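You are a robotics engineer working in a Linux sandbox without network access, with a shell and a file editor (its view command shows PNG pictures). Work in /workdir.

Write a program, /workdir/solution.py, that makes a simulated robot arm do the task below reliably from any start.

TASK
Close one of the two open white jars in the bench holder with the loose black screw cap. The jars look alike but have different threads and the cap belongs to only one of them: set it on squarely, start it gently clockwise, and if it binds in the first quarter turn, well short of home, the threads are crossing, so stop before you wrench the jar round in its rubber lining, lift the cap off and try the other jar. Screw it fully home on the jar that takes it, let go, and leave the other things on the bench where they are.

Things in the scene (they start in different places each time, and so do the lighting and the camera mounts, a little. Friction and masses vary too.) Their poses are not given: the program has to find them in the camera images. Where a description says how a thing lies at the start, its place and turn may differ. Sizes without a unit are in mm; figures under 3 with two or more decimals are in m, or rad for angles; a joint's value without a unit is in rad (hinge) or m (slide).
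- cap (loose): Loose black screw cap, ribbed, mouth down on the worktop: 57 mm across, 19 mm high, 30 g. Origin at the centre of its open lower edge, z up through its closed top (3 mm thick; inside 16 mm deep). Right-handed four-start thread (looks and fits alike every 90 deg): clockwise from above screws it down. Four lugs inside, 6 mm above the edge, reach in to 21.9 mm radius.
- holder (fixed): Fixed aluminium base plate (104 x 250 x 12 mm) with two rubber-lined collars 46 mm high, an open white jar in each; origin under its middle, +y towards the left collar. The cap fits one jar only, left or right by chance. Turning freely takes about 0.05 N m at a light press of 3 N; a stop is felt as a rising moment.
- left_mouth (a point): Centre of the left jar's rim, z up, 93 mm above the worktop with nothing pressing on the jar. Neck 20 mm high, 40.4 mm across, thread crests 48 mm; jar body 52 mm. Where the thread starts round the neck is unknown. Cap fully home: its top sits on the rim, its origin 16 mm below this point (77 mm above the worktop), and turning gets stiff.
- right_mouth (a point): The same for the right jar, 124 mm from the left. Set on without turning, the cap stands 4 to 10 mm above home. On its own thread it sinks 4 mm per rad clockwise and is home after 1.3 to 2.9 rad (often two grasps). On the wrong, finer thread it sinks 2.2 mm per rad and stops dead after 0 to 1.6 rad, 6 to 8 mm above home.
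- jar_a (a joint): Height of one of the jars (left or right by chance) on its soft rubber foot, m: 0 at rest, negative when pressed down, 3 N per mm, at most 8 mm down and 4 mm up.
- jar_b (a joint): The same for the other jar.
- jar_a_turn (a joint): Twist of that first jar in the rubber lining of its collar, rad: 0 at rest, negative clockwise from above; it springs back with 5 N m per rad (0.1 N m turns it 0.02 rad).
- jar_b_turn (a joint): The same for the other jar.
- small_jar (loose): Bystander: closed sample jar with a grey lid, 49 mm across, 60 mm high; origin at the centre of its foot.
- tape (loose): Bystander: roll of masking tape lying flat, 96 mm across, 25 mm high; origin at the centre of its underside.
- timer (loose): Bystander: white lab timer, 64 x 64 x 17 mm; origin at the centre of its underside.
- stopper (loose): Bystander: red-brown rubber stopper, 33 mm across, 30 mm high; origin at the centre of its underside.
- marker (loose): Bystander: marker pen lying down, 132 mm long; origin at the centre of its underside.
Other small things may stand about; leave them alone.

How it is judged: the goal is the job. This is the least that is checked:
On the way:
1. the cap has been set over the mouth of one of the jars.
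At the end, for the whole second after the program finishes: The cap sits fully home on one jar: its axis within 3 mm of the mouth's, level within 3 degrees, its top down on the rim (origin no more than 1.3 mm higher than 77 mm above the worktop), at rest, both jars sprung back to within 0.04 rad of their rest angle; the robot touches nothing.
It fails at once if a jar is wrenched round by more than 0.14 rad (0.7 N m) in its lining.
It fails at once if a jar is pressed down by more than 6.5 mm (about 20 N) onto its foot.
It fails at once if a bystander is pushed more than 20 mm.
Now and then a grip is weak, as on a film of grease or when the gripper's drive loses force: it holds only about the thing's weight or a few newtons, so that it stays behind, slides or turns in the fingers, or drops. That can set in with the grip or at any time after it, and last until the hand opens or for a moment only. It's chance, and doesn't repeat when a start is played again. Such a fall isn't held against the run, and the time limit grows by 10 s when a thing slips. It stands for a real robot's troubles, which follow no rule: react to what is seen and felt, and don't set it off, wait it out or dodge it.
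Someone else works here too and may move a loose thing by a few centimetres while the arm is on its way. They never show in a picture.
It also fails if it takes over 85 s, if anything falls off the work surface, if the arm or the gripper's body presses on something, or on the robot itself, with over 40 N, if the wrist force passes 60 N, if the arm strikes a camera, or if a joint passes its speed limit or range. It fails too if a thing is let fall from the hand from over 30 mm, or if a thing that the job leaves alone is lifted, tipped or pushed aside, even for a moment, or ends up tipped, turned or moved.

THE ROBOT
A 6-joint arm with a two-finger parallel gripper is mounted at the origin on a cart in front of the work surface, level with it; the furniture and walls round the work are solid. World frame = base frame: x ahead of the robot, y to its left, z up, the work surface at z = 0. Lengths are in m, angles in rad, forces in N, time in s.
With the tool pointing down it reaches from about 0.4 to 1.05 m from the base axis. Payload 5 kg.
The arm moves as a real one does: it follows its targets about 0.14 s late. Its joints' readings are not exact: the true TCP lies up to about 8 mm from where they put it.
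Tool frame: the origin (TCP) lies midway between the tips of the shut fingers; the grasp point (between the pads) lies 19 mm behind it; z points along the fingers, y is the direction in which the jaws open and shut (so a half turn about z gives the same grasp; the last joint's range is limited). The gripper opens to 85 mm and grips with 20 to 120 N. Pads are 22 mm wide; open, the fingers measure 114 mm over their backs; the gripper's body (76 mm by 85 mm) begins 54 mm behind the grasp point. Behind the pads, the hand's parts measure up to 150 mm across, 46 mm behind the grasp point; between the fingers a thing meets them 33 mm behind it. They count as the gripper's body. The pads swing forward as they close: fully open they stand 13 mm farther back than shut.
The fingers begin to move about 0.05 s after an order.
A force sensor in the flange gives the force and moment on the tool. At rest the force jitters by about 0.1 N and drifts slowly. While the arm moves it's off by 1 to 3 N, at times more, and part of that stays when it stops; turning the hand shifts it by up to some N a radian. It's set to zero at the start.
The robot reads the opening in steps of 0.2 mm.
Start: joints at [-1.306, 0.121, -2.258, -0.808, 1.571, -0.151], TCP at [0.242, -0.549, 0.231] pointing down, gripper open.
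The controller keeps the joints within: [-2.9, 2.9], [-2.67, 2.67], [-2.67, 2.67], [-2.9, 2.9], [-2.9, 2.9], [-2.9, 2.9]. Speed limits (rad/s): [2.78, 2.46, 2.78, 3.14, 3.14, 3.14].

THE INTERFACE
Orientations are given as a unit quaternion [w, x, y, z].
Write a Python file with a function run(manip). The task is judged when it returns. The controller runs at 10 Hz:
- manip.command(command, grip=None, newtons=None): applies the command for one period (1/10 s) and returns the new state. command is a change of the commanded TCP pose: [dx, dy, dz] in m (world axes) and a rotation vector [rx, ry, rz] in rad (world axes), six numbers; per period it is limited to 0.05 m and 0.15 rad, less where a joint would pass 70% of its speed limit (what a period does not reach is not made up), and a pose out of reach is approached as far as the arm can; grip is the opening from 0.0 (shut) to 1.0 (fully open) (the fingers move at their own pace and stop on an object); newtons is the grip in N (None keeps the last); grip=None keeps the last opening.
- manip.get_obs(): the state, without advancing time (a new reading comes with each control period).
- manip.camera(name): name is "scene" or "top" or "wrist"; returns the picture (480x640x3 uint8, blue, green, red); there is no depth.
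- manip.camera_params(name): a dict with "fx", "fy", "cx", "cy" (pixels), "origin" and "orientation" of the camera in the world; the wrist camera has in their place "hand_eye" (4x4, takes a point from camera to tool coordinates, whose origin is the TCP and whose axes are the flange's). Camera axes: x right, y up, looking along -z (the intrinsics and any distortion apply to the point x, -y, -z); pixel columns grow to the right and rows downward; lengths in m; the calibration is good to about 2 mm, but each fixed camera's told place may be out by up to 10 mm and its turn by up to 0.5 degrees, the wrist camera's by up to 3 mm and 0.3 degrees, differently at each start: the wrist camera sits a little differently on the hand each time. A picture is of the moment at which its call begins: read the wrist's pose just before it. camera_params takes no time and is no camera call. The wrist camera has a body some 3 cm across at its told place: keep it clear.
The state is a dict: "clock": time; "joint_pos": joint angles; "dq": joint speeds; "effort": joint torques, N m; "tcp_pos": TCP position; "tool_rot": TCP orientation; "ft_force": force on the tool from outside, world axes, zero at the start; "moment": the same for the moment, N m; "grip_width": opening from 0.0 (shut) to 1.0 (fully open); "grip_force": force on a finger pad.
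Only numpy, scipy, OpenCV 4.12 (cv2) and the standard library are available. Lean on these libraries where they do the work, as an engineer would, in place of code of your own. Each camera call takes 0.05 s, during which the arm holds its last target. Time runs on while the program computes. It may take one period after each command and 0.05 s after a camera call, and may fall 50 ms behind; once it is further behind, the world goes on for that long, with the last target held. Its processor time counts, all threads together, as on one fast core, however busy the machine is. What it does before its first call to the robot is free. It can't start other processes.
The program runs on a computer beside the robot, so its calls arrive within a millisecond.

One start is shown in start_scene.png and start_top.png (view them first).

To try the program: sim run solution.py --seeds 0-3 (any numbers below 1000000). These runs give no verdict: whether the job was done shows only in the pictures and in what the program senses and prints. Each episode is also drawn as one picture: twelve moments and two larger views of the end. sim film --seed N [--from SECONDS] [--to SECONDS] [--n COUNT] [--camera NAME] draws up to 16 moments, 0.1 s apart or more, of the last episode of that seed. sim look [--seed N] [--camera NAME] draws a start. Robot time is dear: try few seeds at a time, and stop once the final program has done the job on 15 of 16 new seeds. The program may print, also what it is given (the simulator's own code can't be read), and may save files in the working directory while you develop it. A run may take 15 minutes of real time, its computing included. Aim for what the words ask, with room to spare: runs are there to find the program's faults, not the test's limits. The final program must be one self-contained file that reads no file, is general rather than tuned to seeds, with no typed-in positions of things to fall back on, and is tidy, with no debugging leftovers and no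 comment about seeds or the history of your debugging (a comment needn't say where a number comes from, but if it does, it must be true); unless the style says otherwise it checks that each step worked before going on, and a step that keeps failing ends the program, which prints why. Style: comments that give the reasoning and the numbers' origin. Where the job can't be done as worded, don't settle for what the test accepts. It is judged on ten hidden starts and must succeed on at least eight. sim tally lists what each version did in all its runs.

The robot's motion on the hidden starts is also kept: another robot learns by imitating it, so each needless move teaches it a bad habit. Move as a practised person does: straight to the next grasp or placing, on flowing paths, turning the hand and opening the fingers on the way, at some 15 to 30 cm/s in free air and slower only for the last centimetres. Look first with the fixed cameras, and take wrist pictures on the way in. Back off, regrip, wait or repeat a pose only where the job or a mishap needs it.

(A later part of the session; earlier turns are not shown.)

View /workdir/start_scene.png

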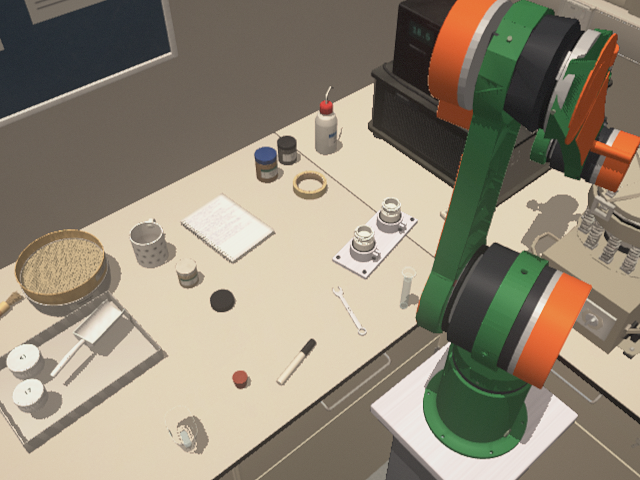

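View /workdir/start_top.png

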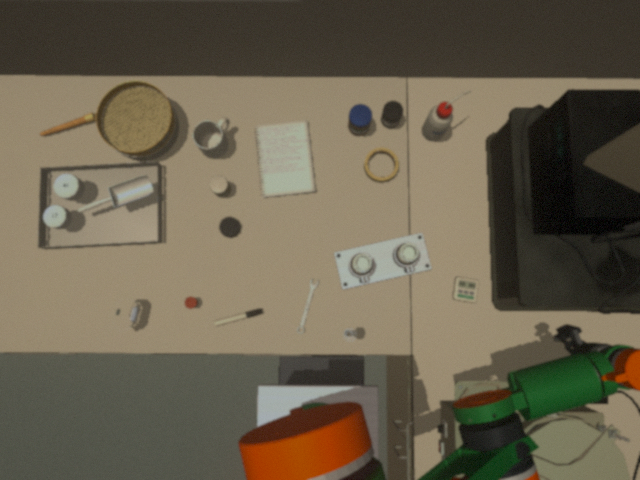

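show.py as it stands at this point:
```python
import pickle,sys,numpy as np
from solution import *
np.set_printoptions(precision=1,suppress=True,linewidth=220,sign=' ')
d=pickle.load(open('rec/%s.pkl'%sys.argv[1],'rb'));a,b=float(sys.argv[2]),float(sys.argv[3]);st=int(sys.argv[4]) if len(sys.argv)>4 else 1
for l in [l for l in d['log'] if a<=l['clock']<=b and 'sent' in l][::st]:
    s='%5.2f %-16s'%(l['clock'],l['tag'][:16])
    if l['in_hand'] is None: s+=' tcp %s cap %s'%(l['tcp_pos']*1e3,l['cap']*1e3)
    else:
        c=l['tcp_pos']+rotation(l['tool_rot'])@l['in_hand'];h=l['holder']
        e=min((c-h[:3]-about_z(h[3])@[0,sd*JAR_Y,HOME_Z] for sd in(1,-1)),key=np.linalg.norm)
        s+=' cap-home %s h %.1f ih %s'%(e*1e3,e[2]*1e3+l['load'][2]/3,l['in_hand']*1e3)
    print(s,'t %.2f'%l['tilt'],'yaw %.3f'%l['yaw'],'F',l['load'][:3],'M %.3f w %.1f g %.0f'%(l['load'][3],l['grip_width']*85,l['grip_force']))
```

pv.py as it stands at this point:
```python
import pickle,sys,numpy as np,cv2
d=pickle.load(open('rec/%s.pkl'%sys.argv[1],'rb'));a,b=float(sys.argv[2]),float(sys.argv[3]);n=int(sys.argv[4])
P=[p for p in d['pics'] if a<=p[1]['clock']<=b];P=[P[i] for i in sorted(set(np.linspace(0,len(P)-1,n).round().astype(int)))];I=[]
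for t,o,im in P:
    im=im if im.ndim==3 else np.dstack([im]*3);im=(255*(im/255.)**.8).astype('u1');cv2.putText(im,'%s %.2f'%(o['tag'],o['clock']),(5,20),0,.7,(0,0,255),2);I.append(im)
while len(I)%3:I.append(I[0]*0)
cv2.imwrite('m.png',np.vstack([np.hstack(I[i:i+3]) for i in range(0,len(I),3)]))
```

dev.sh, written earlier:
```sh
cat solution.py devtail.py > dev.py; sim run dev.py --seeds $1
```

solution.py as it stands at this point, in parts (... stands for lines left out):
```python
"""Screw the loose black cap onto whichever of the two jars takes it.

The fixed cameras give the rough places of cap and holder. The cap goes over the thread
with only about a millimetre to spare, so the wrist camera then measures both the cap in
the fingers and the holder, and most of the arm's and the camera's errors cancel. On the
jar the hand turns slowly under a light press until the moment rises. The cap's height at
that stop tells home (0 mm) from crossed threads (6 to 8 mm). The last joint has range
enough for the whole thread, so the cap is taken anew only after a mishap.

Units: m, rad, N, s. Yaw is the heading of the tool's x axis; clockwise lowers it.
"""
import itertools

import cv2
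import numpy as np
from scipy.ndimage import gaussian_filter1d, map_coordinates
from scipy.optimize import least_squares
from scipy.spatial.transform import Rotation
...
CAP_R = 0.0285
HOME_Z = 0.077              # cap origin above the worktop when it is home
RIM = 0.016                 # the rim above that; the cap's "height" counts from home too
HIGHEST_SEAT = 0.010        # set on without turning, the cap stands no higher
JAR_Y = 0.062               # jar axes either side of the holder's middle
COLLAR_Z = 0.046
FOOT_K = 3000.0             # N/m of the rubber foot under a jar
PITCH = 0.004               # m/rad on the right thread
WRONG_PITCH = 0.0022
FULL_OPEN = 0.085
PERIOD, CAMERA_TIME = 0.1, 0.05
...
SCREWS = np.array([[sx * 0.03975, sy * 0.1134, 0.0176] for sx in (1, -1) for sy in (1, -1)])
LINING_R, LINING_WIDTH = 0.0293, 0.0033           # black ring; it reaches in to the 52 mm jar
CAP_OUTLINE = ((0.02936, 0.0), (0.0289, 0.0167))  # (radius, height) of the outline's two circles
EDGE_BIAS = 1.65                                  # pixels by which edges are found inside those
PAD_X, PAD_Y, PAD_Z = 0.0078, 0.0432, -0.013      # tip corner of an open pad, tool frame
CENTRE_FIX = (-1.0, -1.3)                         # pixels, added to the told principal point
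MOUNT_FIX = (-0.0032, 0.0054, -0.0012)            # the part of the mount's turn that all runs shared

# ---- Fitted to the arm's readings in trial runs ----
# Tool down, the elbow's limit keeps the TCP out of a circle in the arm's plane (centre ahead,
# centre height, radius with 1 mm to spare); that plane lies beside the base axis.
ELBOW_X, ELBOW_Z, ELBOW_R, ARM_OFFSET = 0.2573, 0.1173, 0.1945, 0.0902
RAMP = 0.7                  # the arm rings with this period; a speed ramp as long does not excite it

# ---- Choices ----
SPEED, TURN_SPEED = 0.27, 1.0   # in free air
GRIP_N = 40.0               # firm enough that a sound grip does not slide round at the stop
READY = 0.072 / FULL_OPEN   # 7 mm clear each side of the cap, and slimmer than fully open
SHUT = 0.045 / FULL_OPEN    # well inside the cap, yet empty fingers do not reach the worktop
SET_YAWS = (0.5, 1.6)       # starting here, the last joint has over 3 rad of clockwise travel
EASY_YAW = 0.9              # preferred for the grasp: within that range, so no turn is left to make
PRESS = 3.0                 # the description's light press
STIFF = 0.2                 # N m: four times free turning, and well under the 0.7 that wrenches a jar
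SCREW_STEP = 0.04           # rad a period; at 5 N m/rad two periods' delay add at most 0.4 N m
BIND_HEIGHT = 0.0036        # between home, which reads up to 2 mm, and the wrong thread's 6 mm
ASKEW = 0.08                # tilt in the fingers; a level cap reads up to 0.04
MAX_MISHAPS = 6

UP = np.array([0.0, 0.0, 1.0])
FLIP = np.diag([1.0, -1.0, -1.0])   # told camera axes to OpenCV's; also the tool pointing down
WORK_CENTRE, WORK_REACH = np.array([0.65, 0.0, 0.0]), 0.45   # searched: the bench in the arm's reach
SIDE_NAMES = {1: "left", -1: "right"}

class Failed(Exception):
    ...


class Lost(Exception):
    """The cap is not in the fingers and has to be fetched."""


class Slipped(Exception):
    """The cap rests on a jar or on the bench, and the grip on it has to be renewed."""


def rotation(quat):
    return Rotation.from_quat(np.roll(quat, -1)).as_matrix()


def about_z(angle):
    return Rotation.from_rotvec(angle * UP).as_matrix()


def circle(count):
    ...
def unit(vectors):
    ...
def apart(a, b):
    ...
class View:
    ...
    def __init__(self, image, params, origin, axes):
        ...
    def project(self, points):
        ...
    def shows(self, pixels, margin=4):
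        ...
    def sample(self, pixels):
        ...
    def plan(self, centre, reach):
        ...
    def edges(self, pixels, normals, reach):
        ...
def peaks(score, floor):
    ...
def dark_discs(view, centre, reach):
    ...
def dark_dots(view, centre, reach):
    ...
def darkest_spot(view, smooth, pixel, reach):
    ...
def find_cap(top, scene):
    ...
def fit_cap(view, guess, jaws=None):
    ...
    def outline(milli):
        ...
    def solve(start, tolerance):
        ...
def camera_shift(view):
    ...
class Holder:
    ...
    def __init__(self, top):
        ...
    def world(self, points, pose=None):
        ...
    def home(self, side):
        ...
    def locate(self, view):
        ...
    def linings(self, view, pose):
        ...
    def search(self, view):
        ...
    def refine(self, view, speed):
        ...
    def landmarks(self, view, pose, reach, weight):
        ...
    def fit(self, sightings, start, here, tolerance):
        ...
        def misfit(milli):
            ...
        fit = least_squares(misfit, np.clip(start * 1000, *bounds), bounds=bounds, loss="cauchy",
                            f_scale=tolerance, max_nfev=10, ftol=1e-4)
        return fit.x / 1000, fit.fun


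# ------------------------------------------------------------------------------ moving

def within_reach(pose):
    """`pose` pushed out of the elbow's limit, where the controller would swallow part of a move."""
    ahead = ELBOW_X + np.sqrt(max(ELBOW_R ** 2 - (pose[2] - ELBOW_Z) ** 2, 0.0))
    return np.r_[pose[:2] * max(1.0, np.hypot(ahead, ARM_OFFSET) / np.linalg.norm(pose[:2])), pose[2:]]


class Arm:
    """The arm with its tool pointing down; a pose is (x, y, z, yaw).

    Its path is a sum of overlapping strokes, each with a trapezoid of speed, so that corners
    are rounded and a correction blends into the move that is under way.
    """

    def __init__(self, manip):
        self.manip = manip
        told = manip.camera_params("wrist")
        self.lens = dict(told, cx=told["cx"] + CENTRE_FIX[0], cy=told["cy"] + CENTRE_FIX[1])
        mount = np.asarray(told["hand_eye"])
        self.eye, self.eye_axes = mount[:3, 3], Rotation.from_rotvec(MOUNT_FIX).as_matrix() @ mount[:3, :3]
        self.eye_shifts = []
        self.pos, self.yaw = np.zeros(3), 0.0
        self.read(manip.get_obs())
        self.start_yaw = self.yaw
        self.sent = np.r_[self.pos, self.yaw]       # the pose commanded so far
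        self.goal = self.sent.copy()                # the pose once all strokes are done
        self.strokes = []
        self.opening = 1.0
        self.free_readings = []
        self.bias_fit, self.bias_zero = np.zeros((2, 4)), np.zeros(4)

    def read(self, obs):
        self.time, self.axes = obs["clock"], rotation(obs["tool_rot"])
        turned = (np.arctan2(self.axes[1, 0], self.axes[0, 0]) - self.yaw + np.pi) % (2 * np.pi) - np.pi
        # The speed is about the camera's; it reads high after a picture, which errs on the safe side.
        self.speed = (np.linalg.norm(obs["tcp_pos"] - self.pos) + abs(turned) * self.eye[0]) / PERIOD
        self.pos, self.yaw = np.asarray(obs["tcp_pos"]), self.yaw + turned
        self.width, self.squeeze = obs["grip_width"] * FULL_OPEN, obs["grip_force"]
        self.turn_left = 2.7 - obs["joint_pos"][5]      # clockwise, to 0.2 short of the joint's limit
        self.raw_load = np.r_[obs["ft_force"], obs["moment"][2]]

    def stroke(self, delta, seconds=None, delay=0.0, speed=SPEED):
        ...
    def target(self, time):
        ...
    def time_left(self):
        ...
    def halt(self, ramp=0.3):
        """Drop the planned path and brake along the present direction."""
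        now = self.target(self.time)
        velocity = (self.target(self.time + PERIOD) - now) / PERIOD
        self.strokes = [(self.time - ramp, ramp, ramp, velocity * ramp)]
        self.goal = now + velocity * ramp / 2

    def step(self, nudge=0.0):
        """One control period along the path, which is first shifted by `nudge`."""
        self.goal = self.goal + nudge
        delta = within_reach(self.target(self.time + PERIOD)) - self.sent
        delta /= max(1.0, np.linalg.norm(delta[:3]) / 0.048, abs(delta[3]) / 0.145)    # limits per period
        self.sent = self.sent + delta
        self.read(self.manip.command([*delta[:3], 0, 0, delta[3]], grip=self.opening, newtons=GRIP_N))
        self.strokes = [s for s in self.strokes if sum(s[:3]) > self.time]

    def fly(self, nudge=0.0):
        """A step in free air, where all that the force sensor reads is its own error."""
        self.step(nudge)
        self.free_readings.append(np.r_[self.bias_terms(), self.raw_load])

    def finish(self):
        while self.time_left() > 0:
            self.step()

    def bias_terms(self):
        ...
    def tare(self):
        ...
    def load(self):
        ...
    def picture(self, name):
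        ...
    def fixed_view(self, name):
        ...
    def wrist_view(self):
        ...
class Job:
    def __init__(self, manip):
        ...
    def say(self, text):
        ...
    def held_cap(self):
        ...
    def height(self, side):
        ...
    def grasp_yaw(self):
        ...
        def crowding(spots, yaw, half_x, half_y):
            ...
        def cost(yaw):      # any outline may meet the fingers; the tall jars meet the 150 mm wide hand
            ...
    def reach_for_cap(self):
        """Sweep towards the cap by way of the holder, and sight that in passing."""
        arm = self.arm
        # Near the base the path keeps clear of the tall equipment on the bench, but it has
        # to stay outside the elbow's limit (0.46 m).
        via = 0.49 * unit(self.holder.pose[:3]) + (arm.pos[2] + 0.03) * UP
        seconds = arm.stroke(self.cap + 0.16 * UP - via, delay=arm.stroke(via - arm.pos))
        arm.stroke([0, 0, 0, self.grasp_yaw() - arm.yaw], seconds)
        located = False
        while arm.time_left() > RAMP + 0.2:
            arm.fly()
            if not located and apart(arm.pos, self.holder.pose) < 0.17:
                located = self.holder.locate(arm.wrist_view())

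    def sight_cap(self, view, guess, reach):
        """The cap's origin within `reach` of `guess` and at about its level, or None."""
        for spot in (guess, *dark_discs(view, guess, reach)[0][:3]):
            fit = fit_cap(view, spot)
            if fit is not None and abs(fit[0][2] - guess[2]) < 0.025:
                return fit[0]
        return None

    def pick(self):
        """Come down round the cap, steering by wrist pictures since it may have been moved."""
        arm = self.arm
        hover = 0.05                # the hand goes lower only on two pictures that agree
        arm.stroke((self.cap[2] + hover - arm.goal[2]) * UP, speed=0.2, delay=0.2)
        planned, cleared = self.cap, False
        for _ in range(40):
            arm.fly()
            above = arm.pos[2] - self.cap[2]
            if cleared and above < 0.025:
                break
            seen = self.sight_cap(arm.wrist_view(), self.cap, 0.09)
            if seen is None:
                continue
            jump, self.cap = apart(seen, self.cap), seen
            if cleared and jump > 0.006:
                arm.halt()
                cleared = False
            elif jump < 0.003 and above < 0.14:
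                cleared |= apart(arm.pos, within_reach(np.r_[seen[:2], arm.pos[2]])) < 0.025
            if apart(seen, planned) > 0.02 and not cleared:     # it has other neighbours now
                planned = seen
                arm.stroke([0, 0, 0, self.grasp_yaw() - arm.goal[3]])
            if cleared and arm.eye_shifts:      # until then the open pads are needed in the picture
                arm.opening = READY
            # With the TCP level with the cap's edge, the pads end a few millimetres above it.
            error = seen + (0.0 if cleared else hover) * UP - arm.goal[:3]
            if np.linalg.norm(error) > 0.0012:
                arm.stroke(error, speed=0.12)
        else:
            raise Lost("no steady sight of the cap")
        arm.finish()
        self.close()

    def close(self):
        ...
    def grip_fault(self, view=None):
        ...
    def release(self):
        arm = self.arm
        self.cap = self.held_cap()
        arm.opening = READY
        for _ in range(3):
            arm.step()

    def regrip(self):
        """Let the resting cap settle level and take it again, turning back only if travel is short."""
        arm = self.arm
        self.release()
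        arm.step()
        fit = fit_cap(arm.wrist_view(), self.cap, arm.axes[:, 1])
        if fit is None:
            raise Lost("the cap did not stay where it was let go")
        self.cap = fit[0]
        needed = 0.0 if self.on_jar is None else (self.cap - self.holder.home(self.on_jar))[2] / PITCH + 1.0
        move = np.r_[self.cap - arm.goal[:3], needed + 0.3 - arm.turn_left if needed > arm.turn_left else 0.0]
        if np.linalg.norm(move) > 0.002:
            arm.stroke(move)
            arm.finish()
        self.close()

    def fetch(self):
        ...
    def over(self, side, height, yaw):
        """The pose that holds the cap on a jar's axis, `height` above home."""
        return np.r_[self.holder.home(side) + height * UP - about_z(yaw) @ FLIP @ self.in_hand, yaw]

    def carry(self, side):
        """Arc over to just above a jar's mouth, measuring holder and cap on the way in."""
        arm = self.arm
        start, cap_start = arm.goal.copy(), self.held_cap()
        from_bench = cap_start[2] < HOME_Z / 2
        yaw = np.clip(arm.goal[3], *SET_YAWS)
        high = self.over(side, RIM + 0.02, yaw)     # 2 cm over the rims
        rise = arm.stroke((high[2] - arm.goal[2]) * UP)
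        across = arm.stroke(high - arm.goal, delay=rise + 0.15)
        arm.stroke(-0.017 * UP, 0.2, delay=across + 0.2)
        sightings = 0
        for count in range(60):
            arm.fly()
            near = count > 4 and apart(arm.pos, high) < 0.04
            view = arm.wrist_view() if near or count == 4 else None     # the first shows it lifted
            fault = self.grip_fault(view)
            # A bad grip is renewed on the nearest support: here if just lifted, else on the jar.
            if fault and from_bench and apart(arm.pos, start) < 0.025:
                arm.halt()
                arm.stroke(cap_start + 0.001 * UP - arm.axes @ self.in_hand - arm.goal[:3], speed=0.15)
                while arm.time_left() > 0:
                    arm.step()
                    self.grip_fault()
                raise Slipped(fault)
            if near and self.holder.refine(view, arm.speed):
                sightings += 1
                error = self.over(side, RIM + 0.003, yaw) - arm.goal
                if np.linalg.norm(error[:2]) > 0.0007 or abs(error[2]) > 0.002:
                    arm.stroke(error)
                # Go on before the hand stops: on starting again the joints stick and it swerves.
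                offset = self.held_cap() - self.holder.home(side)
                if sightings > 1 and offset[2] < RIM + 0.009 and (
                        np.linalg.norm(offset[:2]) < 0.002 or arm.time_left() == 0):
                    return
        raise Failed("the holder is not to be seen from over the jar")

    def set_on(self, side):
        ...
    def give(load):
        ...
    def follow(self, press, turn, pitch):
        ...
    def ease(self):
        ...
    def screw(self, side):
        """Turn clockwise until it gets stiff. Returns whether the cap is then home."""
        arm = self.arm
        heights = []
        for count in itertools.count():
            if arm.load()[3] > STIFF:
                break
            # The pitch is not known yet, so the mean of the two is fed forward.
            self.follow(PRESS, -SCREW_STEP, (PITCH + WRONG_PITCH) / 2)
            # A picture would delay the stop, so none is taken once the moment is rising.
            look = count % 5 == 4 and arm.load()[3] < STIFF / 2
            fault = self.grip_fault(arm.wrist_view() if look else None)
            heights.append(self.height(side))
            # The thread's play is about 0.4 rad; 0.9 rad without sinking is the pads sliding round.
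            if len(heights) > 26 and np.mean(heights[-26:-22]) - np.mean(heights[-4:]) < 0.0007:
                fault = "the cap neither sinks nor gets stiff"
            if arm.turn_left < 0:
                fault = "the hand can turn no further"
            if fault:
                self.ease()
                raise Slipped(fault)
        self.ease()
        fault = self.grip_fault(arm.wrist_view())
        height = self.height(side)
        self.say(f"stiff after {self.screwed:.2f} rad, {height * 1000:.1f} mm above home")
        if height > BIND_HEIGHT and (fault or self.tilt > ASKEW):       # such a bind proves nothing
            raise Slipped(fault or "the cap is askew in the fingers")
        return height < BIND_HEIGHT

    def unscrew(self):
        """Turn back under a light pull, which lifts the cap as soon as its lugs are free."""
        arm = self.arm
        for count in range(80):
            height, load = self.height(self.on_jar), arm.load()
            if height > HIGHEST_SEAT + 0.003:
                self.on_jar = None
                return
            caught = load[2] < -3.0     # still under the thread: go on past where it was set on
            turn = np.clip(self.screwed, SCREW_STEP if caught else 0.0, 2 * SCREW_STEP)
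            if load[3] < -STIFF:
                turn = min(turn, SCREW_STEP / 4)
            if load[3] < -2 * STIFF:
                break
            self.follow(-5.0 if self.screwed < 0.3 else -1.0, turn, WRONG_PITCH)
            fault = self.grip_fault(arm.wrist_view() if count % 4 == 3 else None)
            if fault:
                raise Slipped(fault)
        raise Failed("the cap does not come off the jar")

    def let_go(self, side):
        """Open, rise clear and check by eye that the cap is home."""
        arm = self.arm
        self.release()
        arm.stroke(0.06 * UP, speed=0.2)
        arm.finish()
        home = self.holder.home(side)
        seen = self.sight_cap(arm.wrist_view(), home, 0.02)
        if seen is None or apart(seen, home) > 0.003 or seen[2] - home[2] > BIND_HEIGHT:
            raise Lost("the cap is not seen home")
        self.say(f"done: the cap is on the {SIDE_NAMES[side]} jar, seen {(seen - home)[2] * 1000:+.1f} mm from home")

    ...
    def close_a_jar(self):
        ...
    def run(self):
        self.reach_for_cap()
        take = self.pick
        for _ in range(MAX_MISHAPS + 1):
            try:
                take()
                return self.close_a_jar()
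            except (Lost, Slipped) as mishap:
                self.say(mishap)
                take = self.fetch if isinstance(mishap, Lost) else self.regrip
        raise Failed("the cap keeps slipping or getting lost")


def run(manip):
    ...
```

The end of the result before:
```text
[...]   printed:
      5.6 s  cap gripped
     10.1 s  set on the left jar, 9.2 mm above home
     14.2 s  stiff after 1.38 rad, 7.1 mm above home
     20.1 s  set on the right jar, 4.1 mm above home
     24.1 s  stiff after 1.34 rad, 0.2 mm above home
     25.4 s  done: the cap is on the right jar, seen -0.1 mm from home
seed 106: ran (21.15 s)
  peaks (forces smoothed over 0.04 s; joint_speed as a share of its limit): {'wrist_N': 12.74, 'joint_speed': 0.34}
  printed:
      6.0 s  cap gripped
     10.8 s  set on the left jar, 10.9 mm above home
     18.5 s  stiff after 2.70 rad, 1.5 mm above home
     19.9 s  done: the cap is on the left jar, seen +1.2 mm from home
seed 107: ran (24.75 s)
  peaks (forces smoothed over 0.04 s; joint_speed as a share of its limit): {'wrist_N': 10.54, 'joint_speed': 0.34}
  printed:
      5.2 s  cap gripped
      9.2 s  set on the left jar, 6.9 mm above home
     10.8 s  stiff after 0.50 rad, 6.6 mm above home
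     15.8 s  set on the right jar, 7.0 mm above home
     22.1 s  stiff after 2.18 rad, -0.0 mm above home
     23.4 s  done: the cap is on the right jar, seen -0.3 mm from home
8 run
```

```bash
cd /workdir; export OMP_NUM_THREADS=1; sh dev.sh 103 | grep -v drawn; n=$(ls -t rec | head -1 | sed s/.pkl//); python3 show.py $n 8 14 1 | cut -c1-140; python3 rep.py $n | head -20; python3 pv.py $n 5.5 12 6
```

View /workdir/m.png

```text
seed 103: ran (18.6 s)
  peaks (forces smoothed over 0.04 s; joint_speed as a share of its limit): {'wrist_N': 13.42, 'joint_speed': 0.37}; upsets: ['cap was moved 18 mm at 3.2 s']
  printed:
      5.8 s  cap gripped
    Stopped: the cap does not go over the neck
    rec/36425.pkl peak Mz 0.03 Fz 5.0 Fxy 1.5 holder [ 0.46 -0.16  0.26] cap [0.43 0.26]
1 run
 8.10 carry<close_a_ja cap-home [ 10.8  10.7  35. ] h 35.2 ih [-0.   0.   1.7] t 0.02 yaw 0.695 F [-2.7  2.7  0.4] M 0.036 w 55.4 g 42
 8.25 carry<close_a_ja cap-home [  7.7   1.7  29.2] h 29.2 ih [-0.1  0.1  1.9] t 0.02 yaw 0.699 F [-3.3  2.1 -0.1] M 0.063 w 55.4 g 42
 8.40 carry<close_a_ja cap-home [ 6.4 -2.  25.7] h 25.5 ih [-0.1  0.1  1.8] t 0.03 yaw 0.700 F [-3.1  2.1 -0.5] M 0.036 w 55.4 g 42
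 8.55 carry<close_a_ja cap-home [ 6.6 -2.  22.9] h 23.0 ih [-0.1  0.1  1.8] t 0.02 yaw 0.701 F [-2.7  2.5  0.4] M 0.033 w 55.4 g 42
 8.70 carry<close_a_ja cap-home [ 6.4 -1.8 20.4] h 20.0 ih [ 0.   0.   1.7] t 0.02 yaw 0.701 F [-2.8  2.7 -1.2] M 0.035 w 55.4 g 42
 8.85 carry<close_a_ja cap-home [ 6.6 -1.9 20.2] h 20.0 ih [ 0.   0.   1.7] t 0.02 yaw 0.701 F [-3.   3.4 -0.6] M 0.052 w 55.4 g 42
 9.00 carry<close_a_ja cap-home [ 6.9 -2.1 20.5] h 20.5 ih [-0.   0.   1.7] t 0.02 yaw 0.701 F [-2.9  2.9 -0.1] M 0.044 w 55.4 g 42
 9.15 carry<close_a_ja cap-home [ 7.  -2.1 20.6] h 20.6 ih [-0.   0.   1.7] t 0.02 yaw 0.701 F [-2.8  3.1 -0. ] M 0.049 w 55.4 g 42
 9.30 set_on<close_a_j cap-home [ 6.8 -2.  20. ] h 20.1 ih [-0.   0.   1.8] t 0.02 yaw 0.700 F [ 0.4  0.5  0.1] M 0.008 w 55.4 g 42
 9.45 set_on<close_a_j cap-home [ 6.8 -2.  19.8] h 19.7 ih [-0.   0.   1.7] t 0.02 yaw 0.699 F [-0.2  0.6 -0.3] M 0.008 w 55.4 g 42
 9.55 set_on<close_a_j cap-home [ 6.7 -1.9 19.1] h 18.8 ih [-0.   0.   1.7] t 0.02 yaw 0.699 F [-0.2  0.6 -0.9] M 0.019 w 55.4 g 42
 9.65 set_on<close_a_j cap-home [ 6.6 -1.6 18.1] h 18.0 ih [-0.   0.   1.7] t 0.02 yaw 0.700 F [-0.2  0.7 -0.5] M 0.016 w 55.4 g 42
 9.75 set_on<close_a_j cap-home [ 6.5 -1.4 17. ] h 17.2 ih [-0.   0.   1.7] t 0.02 yaw 0.700 F [-0.2  0.4  0.4] M -0.002 w 55.4 g 42
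 9.90 follow<set_on    cap-home [ 6.3 -1.3 15.4] h 16.1 ih [-0.1  0.1  1.7] t 0.02 yaw 0.700 F [-0.6  0.2  2.2] M -0.017 w 55.4 g 43
10.00 follow<set_on    cap-home [ 6.2 -1.3 14.6] h 16.2 ih [-0.1  0.1  1.7] t 0.02 yaw 0.700 F [ 0.1 -0.   5. ] M -0.017 w 55.4 g 43
10.10 set_on<close_a_j cap-home [ 6.2 -1.3 14.7] h 16.2 ih [-0.1  0.1  1.7] t 0.02 yaw 0.700 F [-0.3  0.2  4.7] M -0.017 w 55.4 g 43
10.20 set_on<close_a_j cap-home [ 6.4 -1.4 15.2] h 16.4 ih [-0.1  0.1  1.7] t 0.02 yaw 0.700 F [-1.   0.1  3.7] M -0.023 w 55.4 g 43
10.30 set_on<close_a_j cap-home [ 6.5 -1.4 15.7] h 16.4 ih [-0.1  0.1  1.7] t 0.02 yaw 0.700 F [-0.5  0.4  2.2] M -0.004 w 55.4 g 43
10.40 set_on<close_a_j cap-home [ 6.5 -1.4 16.1] h 16.4 ih [-0.1  0.1  1.7] t 0.02 yaw 0.700 F [-0.7  0.6  0.8] M 0.008 w 55.4 g 42
10.50 set_on<close_a_j cap-home [ 6.6 -1.4 16.8] h 16.6 ih [-0.1  0.1  1.7] t 0.02 yaw 0.700 F [-0.1  0.1 -0.6] M -0.010 w 55.4 g 42
10.60 set_on<close_a_j cap-home [ 6.7 -1.4 17.5] h 17.4 ih [-0.1  0.1  1.7] t 0.02 yaw 0.700 F [-0.4  0.2 -0.3] M -0.009 w 55.4 g 42
10.70 set_on<close_a_j cap-home [ 6.8 -1.5 18.2] h 18.1 ih [-0.1  0.1  1.7] t 0.02 yaw 0.700 F [-0.1  0.5 -0.4] M 0.002 w 55.4 g 42
10.80 set_on<close_a_j cap-home [ 6.9 -1.5 18.8] h 18.5 ih [-0.1  0.1  1.7] t 0.02 yaw 0.700 F [-0.9  0.5 -0.7] M -0.004 w 55.4 g 42
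10.90 set_on<close_a_j cap-home [ 6.9 -1.5 19.3] h 19.2 ih [-0.1  0.1  1.7] t 0.02 yaw 0.700 F [-0.2  0.3 -0.5] M -0.000 w 55.4 g 42
11.05 set_on<close_a_j cap-home [ 7.1 -1.5 19.9] h 19.7 ih [-0.   0.1  1.8] t 0.02 yaw 0.700 F [-0.5  0.3 -0.4] M 0.000 w 55.4 g 42
11.15 set_on<close_a_j cap-home [ 7.2 -1.6 19.6] h 19.5 ih [-0.   0.1  1.8] t 0.02 yaw 0.700 F [-0.5  0.  -0.3] M -0.002 w 55.4 g 42
11.25 set_on<close_a_j cap-home [ 7.  -1.5 18.6] h 18.5 ih [-0.   0.1  1.8] t 0.02 yaw 0.700 F [-0.5 -0.1 -0.1] M -0.001 w 55.4 g 42
11.35 set_on<close_a_j cap-home [ 6.7 -1.3 17.1] h 17.1 ih [-0.   0.1  1.8] t 0.02 yaw 0.700 F [-0.7  1.  -0. ] M 0.011 w 55.4 g 42
11.50 follow<set_on    cap-home [ 6.4 -1.2 15.3] h 16.1 ih [-0.1  0.   1.7] t 0.02 yaw 0.700 F [-0.   0.7  2.3] M 0.006 w 55.4 g 43
11.60 follow<set_on    cap-home [ 6.2 -1.1 14.5] h 16.0 ih [-0.1  0.   1.7] t 0.02 yaw 0.700 F [ 0.1  0.7  4.5] M -0.002 w 55.4 g 43
11.70 set_on<close_a_j cap-home [ 6.2 -1.1 14.6] h 16.0 ih [-0.1  0.   1.7] t 0.02 yaw 0.700 F [-0.1  0.6  4.3] M -0.006 w 55.4 g 43
11.80 set_on<close_a_j cap-home [ 6.4 -1.2 15.1] h 16.3 ih [-0.1  0.   1.7] t 0.02 yaw 0.700 F [-0.4  0.6  3.7] M -0.006 w 55.4 g 43
11.90 set_on<close_a_j cap-home [ 6.5 -1.2 15.5] h 16.4 ih [-0.1  0.   1.7] t 0.02 yaw 0.700 F [-0.5  0.3  2.6] M -0.014 w 55.4 g 43
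12.00 set_on<close_a_j cap-home [ 6.5 -1.2 15.9] h 16.3 ih [-0.1  0.   1.7] t 0.02 yaw 0.700 F [-0.1 -0.1  1.2] M -0.014 w 55.4 g 42
12.10 set_on<close_a_j cap-home [ 6.6 -1.2 16.6] h 16.5 ih [-0.1  0.   1.7] t 0.02 yaw 0.700 F [-0.   0.2 -0.5] M -0.005 w 55.4 g 42
12.20 set_on<close_a_j cap-home [ 6.7 -1.3 17.4] h 17.4 ih [-0.1  0.   1.7] t 0.02 yaw 0.700 F [-0.2  0.3 -0.1] M -0.005 w 55.4 g 42
12.30 set_on<close_a_j cap-home [ 6.8 -1.3 18.1] h 17.9 ih [-0.1  0.   1.7] t 0.02 yaw 0.700 F [-0.4  0.2 -0.5] M -0.007 w 55.4 g 42
12.40 set_on<close_a_j cap-home [ 6.7 -1.2 18.5] h 18.4 ih [-0.1  0.   1.7] t 0.02 yaw 0.700 F [-0.2  0.4 -0.4] M -0.006 w 55.4 g 42
12.50 set_on<close_a_j cap-home [ 6.7 -1.2 19.1] h 19.0 ih [-0.1  0.   1.7] t 0.02 yaw 0.700 F [-0.2  0.8 -0.4] M 0.007 w 55.4 g 42
12.65 set_on<close_a_j cap-home [ 6.9 -1.3 19.6] h 19.4 ih [-0.   0.1  1.8] t 0.02 yaw 0.700 F [-0.1  0.3 -0.5] M -0.001 w 55.4 g 42
12.75 set_on<close_a_j cap-home [ 7.  -1.3 19.3] h 19.1 ih [-0.   0.1  1.8] t 0.02 yaw 0.700 F [-0.   0.1 -0.7] M 0.002 w 55.4 g 42
12.85 set_on<close_a_j cap-home [ 6.8 -1.3 18.3] h 18.1 ih [-0.   0.1  1.8] t 0.02 yaw 0.700 F [ 0.2  0.2 -0.6] M -0.012 w 55.4 g 42
12.95 set_on<close_a_j cap-home [ 6.5 -1.1 16.8] h 16.8 ih [-0.   0.1  1.8] t 0.02 yaw 0.700 F [ 0.1  0.2  0.1] M -0.011 w 55.4 g 42
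13.10 follow<set_on    cap-home [ 6.  -0.8 15.2] h 15.8 ih [ 0.   0.   1.6] t 0.02 yaw 0.700 F [ 0.7  0.9  2.1] M 0.018 w 55.4 g 43
13.20 follow<set_on    cap-home [ 6.  -0.9 15. ] h 16.2 ih [ 0.   0.   1.6] t 0.02 yaw 0.700 F [ 0.5  1.1  3.5] M 0.013 w 55.4 g 43
13.30 set_on<close_a_j cap-home [ 6.  -1.1 15.1] h 16.3 ih [ 0.   0.   1.6] t 0.02 yaw 0.700 F [ 0.3  1.2  3.4] M -0.004 w 55.4 g 43
13.40 set_on<close_a_j cap-home [ 6.1 -1.3 15.3] h 16.4 ih [ 0.   0.   1.6] t 0.02 yaw 0.700 F [-0.3  1.7  3.3] M -0.018 w 55.4 g 43
13.50 set_on<close_a_j cap-home [ 6.2 -1.4 15.5] h 16.5 ih [ 0.   0.   1.6] t 0.02 yaw 0.700 F [-0.7  1.6  3. ] M 0.006 w 55.4 g 43
13.60 set_on<close_a_j cap-home [ 6.3 -1.4 15.9] h 16.5 ih [ 0.   0.   1.6] t 0.02 yaw 0.700 F [-0.2  0.7  1.7] M -0.006 w 55.4 g 42
13.70 set_on<close_a_j cap-home [ 6.4 -1.5 16.6] h 16.6 ih [ 0.   0.   1.6] t 0.02 yaw 0.700 F [ 0.4  0.3  0.1] M -0.001 w 55.4 g 42
13.80 set_on<close_a_j cap-home [ 6.5 -1.6 17.4] h 17.2 ih [ 0.   0.   1.6] t 0.02 yaw 0.700 F [-0.   0.2 -0.6] M 0.001 w 55.4 g 42
13.90 set_on<close_a_j cap-home [ 6.6 -1.6 17.9] h 17.8 ih [ 0.   0.   1.6] t 0.02 yaw 0.700 F [-0.1 -0.4 -0.5] M -0.015 w 55.4 g 42
14.00 set_on<close_a_j cap-home [ 6.6 -1.6 18.3] h 18.2 ih [ 0.   0.   1.6] t 0.02 yaw 0.700 F [-0.5  0.3 -0.4] M -0.006 w 55.4 g 42
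 1.70 reach_fo z 252 v0.32 True  [442.4 -97.2  77. ] [ 475.3 -216.7   77. ] tilt [268.6] n 0
 7.90 carry<cl z 115 v0.19 False [442.4 -97.2  75.4] [ 475.3 -216.7   75.4] tilt [268.6] n 0
 8.05 carry<cl z 113 v0.11 False [442.4 -97.2  75.4] [ 475.3 -216.7   75.4] tilt [268.6] n 0
 8.20 carry<cl z 108 v0.08 False [442.4 -97.2  75.4] [ 475.3 -216.7   75.4] tilt [268.6] n 0
 8.35 carry<cl z 103 v0.04 True  [442.4 -96.2  74.3] [ 474.7 -215.9   74.3] tilt [264.] n 47
 8.50 carry<cl z 100 v0.02 True  [442.4 -96.2  74.3] [ 474.7 -215.9   74.3] tilt [264.] n 45
 8.65 carry<cl z  97 v0.02 True  [442.4 -96.3  74.2] [ 474.7 -216.    74.2] tilt [264.] n 48
 8.80 carry<cl z  96 v0.00 True  [442.4 -96.3  74.2] [ 474.7 -216.    74.2] tilt [264.] n 50
 8.95 carry<cl z  96 v0.00 True  [442.4 -96.3  74.2] [ 474.7 -216.    74.2] tilt [263.9] n 49
 9.10 carry<cl z  97 v0.00 True  [442.4 -96.3  74.2] [ 474.7 -216.    74.2] tilt [263.9] n 45
 9.25 carry<cl z  96 v0.00 True  [442.4 -96.3  74.2] [ 474.7 -216.    74.2] tilt [263.9] n 47
 9.40 set_on<c z  96 v0.00 True  [442.4 -96.3  74.2] [ 474.7 -216.    74.2] tilt [263.9] n 51
 9.85 set_on<c z  92 v0.01 True  [442.4 -96.3  74.2] [ 474.7 -216.    74.2] tilt [263.9] n 46
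11.00 set_on<c z  96 v0.01 True  [442.4 -96.3  74.2] [ 474.7 -216.    74.2] tilt [263.9] n 51
11.45 set_on<c z  92 v0.01 True  [442.4 -96.3  74.3] [ 474.7 -216.    74.3] tilt [263.9] n 47
12.60 set_on<c z  96 v0.01 True  [442.4 -96.3  74.2] [ 474.7 -216.    74.2] tilt [263.9] n 50
13.05 set_on<c z  92 v0.01 True  [442.4 -96.3  74.3] [ 474.7 -216.    74.3] tilt [263.9] n 48
14.20 set_on<c z  95 v0.01 True  [442.4 -96.3  74.3] [ 474.7 -216.    74.3] tilt [263.9] n 50
14.65 set_on<c z  91 v0.01 True  [442.4 -96.3  74.3] [ 474.7 -216.    74.3] tilt [263.9] n 47
15.80 set_on<c z  95 v0.01 True  [442.4 -96.3  74.3] [ 474.7 -216.    74.3] tilt [263.9] n 49
```

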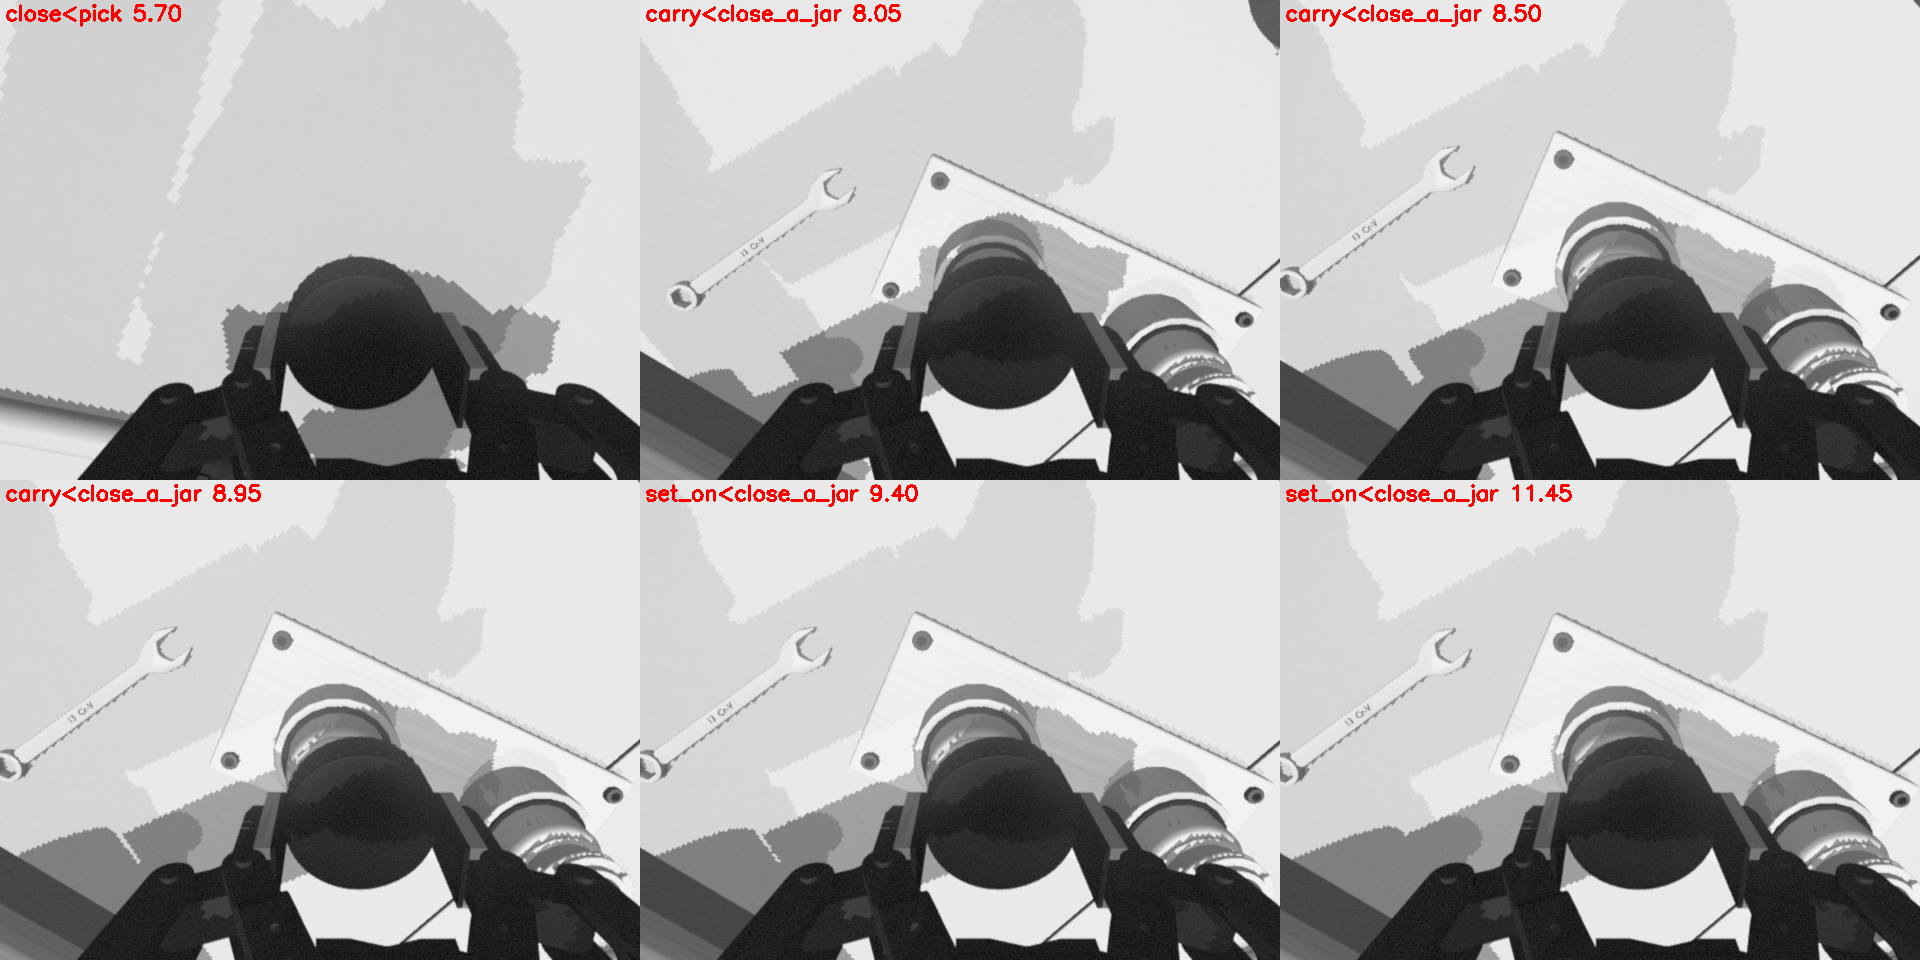

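```bash
cd /workdir; cp solution.py s_bak.py; python3 - <<'E'
s=open('solution.py').read()
def rp(a,b):
    global s
    assert s.count(a)==1,a
    s=s.replace(a,b)
def between(a,b,new):
    global s
    i=s.index(a);j=s.index(b,i);s=s[:i]+new+s[j:]
rp('''The last joint has range
enough for the whole thread, so the cap is taken anew only after a mishap.
''','''The last joint has range
enough for the whole thread, so as a rule one grasp does it. A jar too near the base for an
upright hand is served with the hand leaning outward, which may take a further grasp.
''')
between("# Tool down, the elbow's limit","RAMP = 0.7",'''SHOULDER_Z, ARM_OFFSET = 0.3491, 0.0902     # the arm works in a plane this far beside the base axis
WRIST_LINK, HAND_LENGTH = 0.2573, 0.2318    # from the forearm's end outward, then down to the TCP
FOLDED = 0.1945             # shoulder to forearm's end at the elbow's limit, with 1 mm to spare
''')
between("SET_YAWS =","PRESS =",'''EASY_YAW = 0.9              # preferred for the grasp: the screwing can start at it as well
WHOLE_THREAD = 3.3          # the description's 2.9 rad at most, and some to spare
MAX_LEAN = 0.3              # the pads' low corners then dip 3 mm, still clear of the worktop
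''')
rp("MAX_MISHAPS = 6","MAX_GRASPS = 8")
rp("range(MAX_MISHAPS + 1)","range(MAX_GRASPS)")
between("def within_reach(pose):","class Arm:",'''def attitude(yaw, lean):
    """Turn of the hand from upright at yaw 0. It leans about the jaws' line, so a held cap stays level."""
    return Rotation.from_euler("yz", [lean, yaw])


def arm_bearing(point):
    """Heading of the arm's plane when the hand is over `point`."""
    return np.arctan2(point[1], point[0]) - np.arcsin(ARM_OFFSET / np.linalg.norm(point[:2]))


def too_near(pose, lean):
    """By how much `pose` lies nearer the base than the elbow's limit allows (negative if it does not)."""
    wrist = pose[:3] + attitude(pose[3], lean).apply(HAND_LENGTH * UP)
    pitch = lean * np.cos(pose[3] - arm_bearing(wrist))
    rise = wrist[2] + WRIST_LINK * np.sin(pitch) - SHOULDER_Z
    least = WRIST_LINK * np.cos(pitch) + np.sqrt(max(FOLDED ** 2 - rise ** 2, 0.0))
    return np.hypot(least, ARM_OFFSET) - np.linalg.norm(wrist[:2])


''')
rp('"""The arm with its tool pointing down; a pose is (x, y, z, yaw).','"""The arm with its tool pointing down, but for a set lean; a pose is (x, y, z, yaw).')
rp("        self.opening = 1.0\n        self.free","        self.lean = self.wanted_lean = 0.0\n        self.opening = 1.0\n        self.free")
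between("        self.turn_left =","        self.raw_load","")
between("    def step(self, nudge=0.0):","        self.strokes = [s for s",'''    def within_reach(self, pose):
        """`pose` pushed out of the elbow's limit, where the controller would swallow part of a move."""
        return pose + max(too_near(pose, self.lean), 0.0) * np.r_[unit(pose[:2]), 0, 0]

    def step(self, nudge=0.0):
        """One control period along the path, which is first shifted by `nudge`."""
        before = attitude(self.sent[3], self.lean)
        self.goal = self.goal + nudge
        self.lean += np.clip(self.wanted_lean - self.lean, -0.02, 0.02)
        delta = self.within_reach(self.target(self.time + PERIOD)) - self.sent
        delta /= max(1.0, np.linalg.norm(delta[:3]) / 0.048, abs(delta[3]) / 0.145)    # limits per period
        self.sent = self.sent + delta
        turn = (attitude(self.sent[3], self.lean) * before.inv()).as_rotvec()
        self.read(self.manip.command([*delta[:3], *turn], grip=self.opening, newtons=GRIP_N))
''')
rp("    def fly(self, nudge=0.0):","    def fly(self):")
rp("        self.step(nudge)\n","        self.step()\n")
rp("within_reach(np.r_[seen[:2], arm.pos[2]])","arm.within_reach(np.r_[seen[:2], arm.pos[2], arm.goal[3]])")
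rp("                cleared |= apart(arm.pos, arm.within_reach(np.r_[seen[:2], arm.pos[2], arm.goal[3]])) < 0.025","                overhead = arm.within_reach(np.r_[seen[:2], arm.pos[2], arm.goal[3]])\n                cleared |= apart(arm.pos, overhead) < 0.025")
rp('''                located = self.holder.locate(arm.wrist_view())
''','''                located = self.holder.locate(arm.wrist_view())
                arm.wanted_lean = self.lean_needed() if located else 0.0
        arm.wanted_lean = self.lean_needed()

    def lean_needed(self):
        """The lean that brings both jars within reach, if possible over 1.2 rad of yaw either way."""
        lack = self.holder.doubt / 3 + max(
            too_near(np.r_[self.holder.home(side) + RIM * UP, 0.0], 0.0) for side in SIDE_NAMES)
        return np.clip(lack / (HAND_LENGTH * np.cos(1.2)), 0.0, MAX_LEAN)
''')
rp('''        return np.r_[self.holder.home(side) + height * UP - about_z(yaw) @ FLIP @ self.in_hand, yaw]
''','''        offset = attitude(yaw, self.arm.lean).apply(FLIP @ self.in_hand)
        return np.r_[self.holder.home(side) + height * UP - offset, yaw]

    def yaw_range(self, side, height):
        """Lowest and highest yaw with the cap over a jar, as the last joint and the elbow allow."""
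        yaws = arm_bearing(self.holder.home(side)) + np.arange(-2.7, 2.05, 0.1)
        yaws = [yaw for yaw in yaws if too_near(self.over(side, height, yaw), self.arm.lean) < -0.001]
        if len(yaws) < 6:
            raise Failed(f"the {SIDE_NAMES[side]} jar is too near the base to turn the cap on it")
        return yaws[0], yaws[-1]
''')
rp('''        yaw = np.clip(arm.goal[3], *SET_YAWS)
''','''        lowest, highest = self.yaw_range(side, RIM + 0.003)
        yaw = min(max(arm.goal[3], lowest + WHOLE_THREAD), highest)
''')
rp('''                sightings += 1
''','''                sightings += 1
                if sightings == 1:
                    yaw = min(yaw, self.yaw_range(side, RIM + 0.003)[1])
''')
rp("abs(error[2]) > 0.002:","abs(error[2:]).max() > 0.002:")
between('        """Let the resting cap settle level',"        self.release()\n        arm.step()",'''        """Let the resting cap settle level and take it again."""
        arm = self.arm
''')
rp("    def regrip(self):","    def regrip(self, rewind):")
rp('"""Let the resting cap settle level and take it again."""','"""Let the resting cap settle level and take it again, with the hand turned by `rewind`."""')
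between("        needed = 0.0 if","        if np.linalg.norm(move)","        move = np.r_[self.cap - arm.goal[:3], rewind]\n")
rp('''and the grip on it has to be renewed."""
''','''and the grip on it has to be renewed."""

    def __init__(self, why, rewind=0.0):
        super().__init__(why)
        self.rewind = rewind        # turn for the open hand to make in between
''')
rp("        heights = []\n","        heights = []\n        lowest, highest = self.yaw_range(side, HIGHEST_SEAT)\n")
rp('''            if arm.turn_left < 0:
                fault = "the hand can turn no further"
            if fault:
                self.ease()
                raise Slipped(fault)
''','''            if fault:
                self.ease()
                raise Slipped(fault)
            if arm.sent[3] < lowest and arm.load()[3] < STIFF:
                self.ease()
                raise Slipped("the hand can turn no further", min(heights[-1] / PITCH + 1.2, highest - arm.yaw))
''')
rp('''        for count in range(80):
''','''        lowest, highest = self.yaw_range(self.on_jar, HIGHEST_SEAT)
        for count in range(80):
''')
rp('''                break
            self.follow(-5.0''','''                break
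            if turn > 0 and arm.sent[3] > highest + 0.1:
                raise Slipped("the hand can turn no further", max(-abs(self.screwed) - 0.5, lowest - arm.yaw))
            self.follow(-5.0''')
between("            except (Lost, Slipped) as mishap:",'        raise Failed("the cap keeps','''            except Lost as mishap:
                self.say(mishap)
                take = self.fetch
            except Slipped as mishap:
                self.say(mishap)
                take = functools.partial(self.regrip, mishap.rewind)
''')
rp("import itertools","import functools\nimport itertools")
open('solution.py','w').write(s)
E
sh dev.sh 103 | grep -v drawn; python3 - <<'E'
import pickle,numpy as np
from solution import *
np.set_printoptions(precision=2,suppress=True,linewidth=200)
d=pickle.load(open('rec/36425.pkl','rb'))
for l in d['log'][20::8]:
    R=rotation(l['tool_rot']);lean=np.arcsin(-R[2,0])
    print('%.1f %-10s lean %.3f roll %.3f q3 %.3f near %.1f'%(l['clock'],l['tag'][:10],lean,R[2,1],l['joint_pos'][2],1e3*too_near(np.r_[l['tcp_pos'],l['yaw']],lean)),l['joint_pos'][3:],(l['sent'][:3]-l['tcp_pos'])*1e3)
E
python3 show.py 36425 8 30 5 | cut -c1-140
```

```text
seed 103: ran (19.85 s)
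  peaks (forces smoothed over 0.04 s; joint_speed as a share of its limit): {'wrist_N': 13.77, 'joint_speed': 0.33}; upsets: ['cap was moved 18 mm at 3.2 s']
  printed:
      5.8 s  cap gripped
     10.2 s  set on the left jar, 9.5 mm above home
     17.2 s  stiff after 2.42 rad, 1.2 mm above home
     18.6 s  done: the cap is on the left jar, seen +0.6 mm from home
    rec/36425.pkl peak Mz 0.25 Fz 7.1 Fxy 3.4 holder [ 0.46 -0.16  0.26] cap [0.43 0.26]
1 run
2.1 reach_for_ lean 0.051 roll 0.000 q3 -2.479 near -99.1 [-0.61  1.55 -0.4 ] [15.43 55.05 -5.17]
3.0 reach_for_ lean 0.130 roll 0.001 q3 -2.517 near -74.2 [-0.61  1.51 -0.45] [ -6.2   59.12 -17.8 ]
4.0 pick<run   lean 0.129 roll 0.003 q3 -2.508 near -65.3 [-0.94  1.51 -0.44] [ -2.49  -5.12 -41.91]
5.1 pick<run   lean 0.134 roll 0.001 q3 -2.514 near -64.3 [-1.45  1.52 -0.39] [  0.85  -0.62 -11.06]
6.0 carry<clos lean 0.134 roll 0.000 q3 -2.505 near -69.5 [-1.48  1.52 -0.39] [-0.5   0.28 15.45]
6.8 carry<clos lean 0.121 roll 0.004 q3 -2.566 near -41.1 [-1.1   1.51 -0.46] [ -1.41 -41.63   2.47]
7.6 carry<clos lean 0.130 roll 0.004 q3 -2.669 near -0.9 [-1.23  1.45 -1.08] [  1.37 -55.19  -3.15]
8.7 set_on<clo lean 0.134 roll -0.001 q3 -2.662 near -2.3 [-1.41  1.44 -1.43] [ 0.15  0.58 -2.78]
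9.6 set_on<clo lean 0.135 roll 0.000 q3 -2.660 near -3.4 [-1.46  1.44 -1.43] [-0.25  0.37 -2.44]
10.4 follow<scr lean 0.136 roll -0.001 q3 -2.657 near -4.3 [-1.47  1.44 -1.4 ] [0.32 0.18 0.37]
11.3 follow<scr lean 0.136 roll 0.000 q3 -2.636 near -12.4 [-1.36  1.45 -1.07] [ 0.03  0.25 -0.54]
12.2 follow<scr lean 0.135 roll 0.000 q3 -2.620 near -19.1 [-1.29  1.48 -0.78] [ 0.05  0.25 -0.7 ]
13.1 follow<scr lean 0.135 roll 0.000 q3 -2.608 near -23.9 [-1.23  1.51 -0.47] [-0.11  0.42 -0.53]
13.9 follow<scr lean 0.134 roll 0.000 q3 -2.604 near -25.5 [-1.21  1.55 -0.18] [-0.1   0.34 -1.15]
14.8 follow<scr lean 0.133 roll -0.000 q3 -2.606 near -24.5 [-1.21  1.59  0.12] [-1.06  0.75 -1.64]
15.8 follow<scr lean 0.133 roll -0.001 q3 -2.619 near -19.8 [-1.25  1.63  0.44] [-0.8   0.65 -1.28]
16.6 follow<scr lean 0.134 roll -0.001 q3 -2.637 near -12.7 [-1.32  1.66  0.72] [-0.62  0.58 -1.11]
17.5 let_go<clo lean 0.136 roll 0.001 q3 -2.649 near -7.7 [-1.36  1.67  0.86] [0.8  0.15 1.37]
18.3 let_go<clo lean 0.133 roll -0.003 q3 -2.648 near -8.9 [-1.14  1.67  0.86] [-0.55  0.56 11.99]
 8.10 carry<close_a_ja cap-home [  0.4  12.8  34.7] h 34.7 ih [ 0.1 -0.   1.5] t 0.03 yaw 1.055 F [-3.7  2.6  0. ] M 0.043 w 55.4 g 42
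 8.80 set_on<close_a_j cap-home [ 0.1 -0.9 20. ] h 19.7 ih [ 0.2  0.   1.2] t 0.03 yaw 1.083 F [ 0.1  1.1 -0.8] M 0.007 w 55.4 g 42
 9.35 set_on<close_a_j cap-home [-0.   0.2 14.6] h 14.3 ih [ 0.1 -0.   1.4] t 0.03 yaw 1.084 F [-0.1  0.9 -0.8] M 0.001 w 55.4 g 42
 9.90 set_on<close_a_j cap-home [ 0.2  0.1  9.9] h 10.0 ih [ 0.1  0.   1.4] t 0.03 yaw 1.083 F [-0.5  0.4  0.1] M -0.020 w 55.4 g 42
10.45 follow<screw     cap-home [-0.4  0.3  8. ] h 9.3 ih [ 0.2  0.   1.4] t 0.03 yaw 1.052 F [ 0.4  0.   4.1] M 0.014 w 55.4 g 43
11.00 follow<screw     cap-home [-0.2  0.3  8. ] h 8.6 ih [ 0.1 -0.   1.6] t 0.03 yaw 0.854 F [-0.5  1.   1.6] M 0.006 w 55.4 g 43
11.55 follow<screw     cap-home [-0.3  0.2  7. ] h 7.8 ih [ 0.1 -0.   1.6] t 0.03 yaw 0.654 F [-0.4  0.9  2.2] M -0.006 w 55.4 g 43
12.10 follow<screw     cap-home [-0.2  0.2  6.2] h 6.8 ih [ 0.1 -0.   1.5] t 0.03 yaw 0.454 F [ 0.3  1.5  1.8] M 0.009 w 55.4 g 43
12.65 follow<screw     cap-home [-0.1  0.2  5.3] h 6.1 ih [ 0.1 -0.   1.5] t 0.03 yaw 0.254 F [ 0.1  1.1  2.4] M -0.005 w 55.4 g 43
13.20 follow<screw     cap-home [-0.1  0.3  4.5] h 5.2 ih [ 0.2 -0.1  1.4] t 0.03 yaw 0.053 F [-0.1  1.7  2.2] M 0.012 w 55.4 g 43
13.75 follow<screw     cap-home [ 0.1  0.3  3.9] h 4.9 ih [ 0.2 -0.1  1.2] t 0.03 yaw -0.147 F [ 0.5 -0.2  2.8] M 0.012 w 55.4 g 43
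14.30 follow<screw     cap-home [ 0.5  0.   3.5] h 4.1 ih [ 0.2 -0.   1.3] t 0.03 yaw -0.347 F [-0.2  1.3  1.8] M -0.006 w 55.4 g 43
14.85 follow<screw     cap-home [ 0.9 -0.2  2.9] h 3.4 ih [ 0.1 -0.   1.3] t 0.03 yaw -0.547 F [-1.   0.9  1.5] M 0.016 w 55.4 g 43
15.40 follow<screw     cap-home [ 0.7 -0.   1.7] h 2.5 ih [ 0.1 -0.   1.4] t 0.03 yaw -0.747 F [-0.4  0.2  2.5] M 0.006 w 55.4 g 43
15.95 follow<screw     cap-home [ 0.5  0.   1.1] h 1.8 ih [ 0.1 -0.1  1.4] t 0.03 yaw -0.947 F [ 0.1  0.4  2.2] M -0.001 w 55.4 g 43
16.50 follow<screw     cap-home [ 0.4 -0.   0.1] h 1.5 ih [ 0.2 -0.   1.4] t 0.03 yaw -1.147 F [ 0.4  0.   4.4] M 0.013 w 55.4 g 43
17.05 follow<ease      cap-home [ 0.3  0.  -0.2] h 1.0 ih [ 0.2 -0.   1.3] t 0.03 yaw -1.347 F [-2.9  1.6  3.8] M 0.254 w 55.4 g 43
17.60 let_go<close_a_j cap-home [-0.6  0.3 -0.8] h -0.9 ih [ 0.1 -0.   1.4] t 0.03 yaw -1.338 F [-0.1  0.5 -0.2] M -0.005 w 71.9 g 0
18.10 let_go<close_a_j cap-home [ 1.7 -0.6 28.9] h 28.5 ih [ 0.1 -0.   1.4] t 0.03 yaw -1.336 F [-0.9  0.2 -1. ] M -0.004 w 71.9 g 0
```

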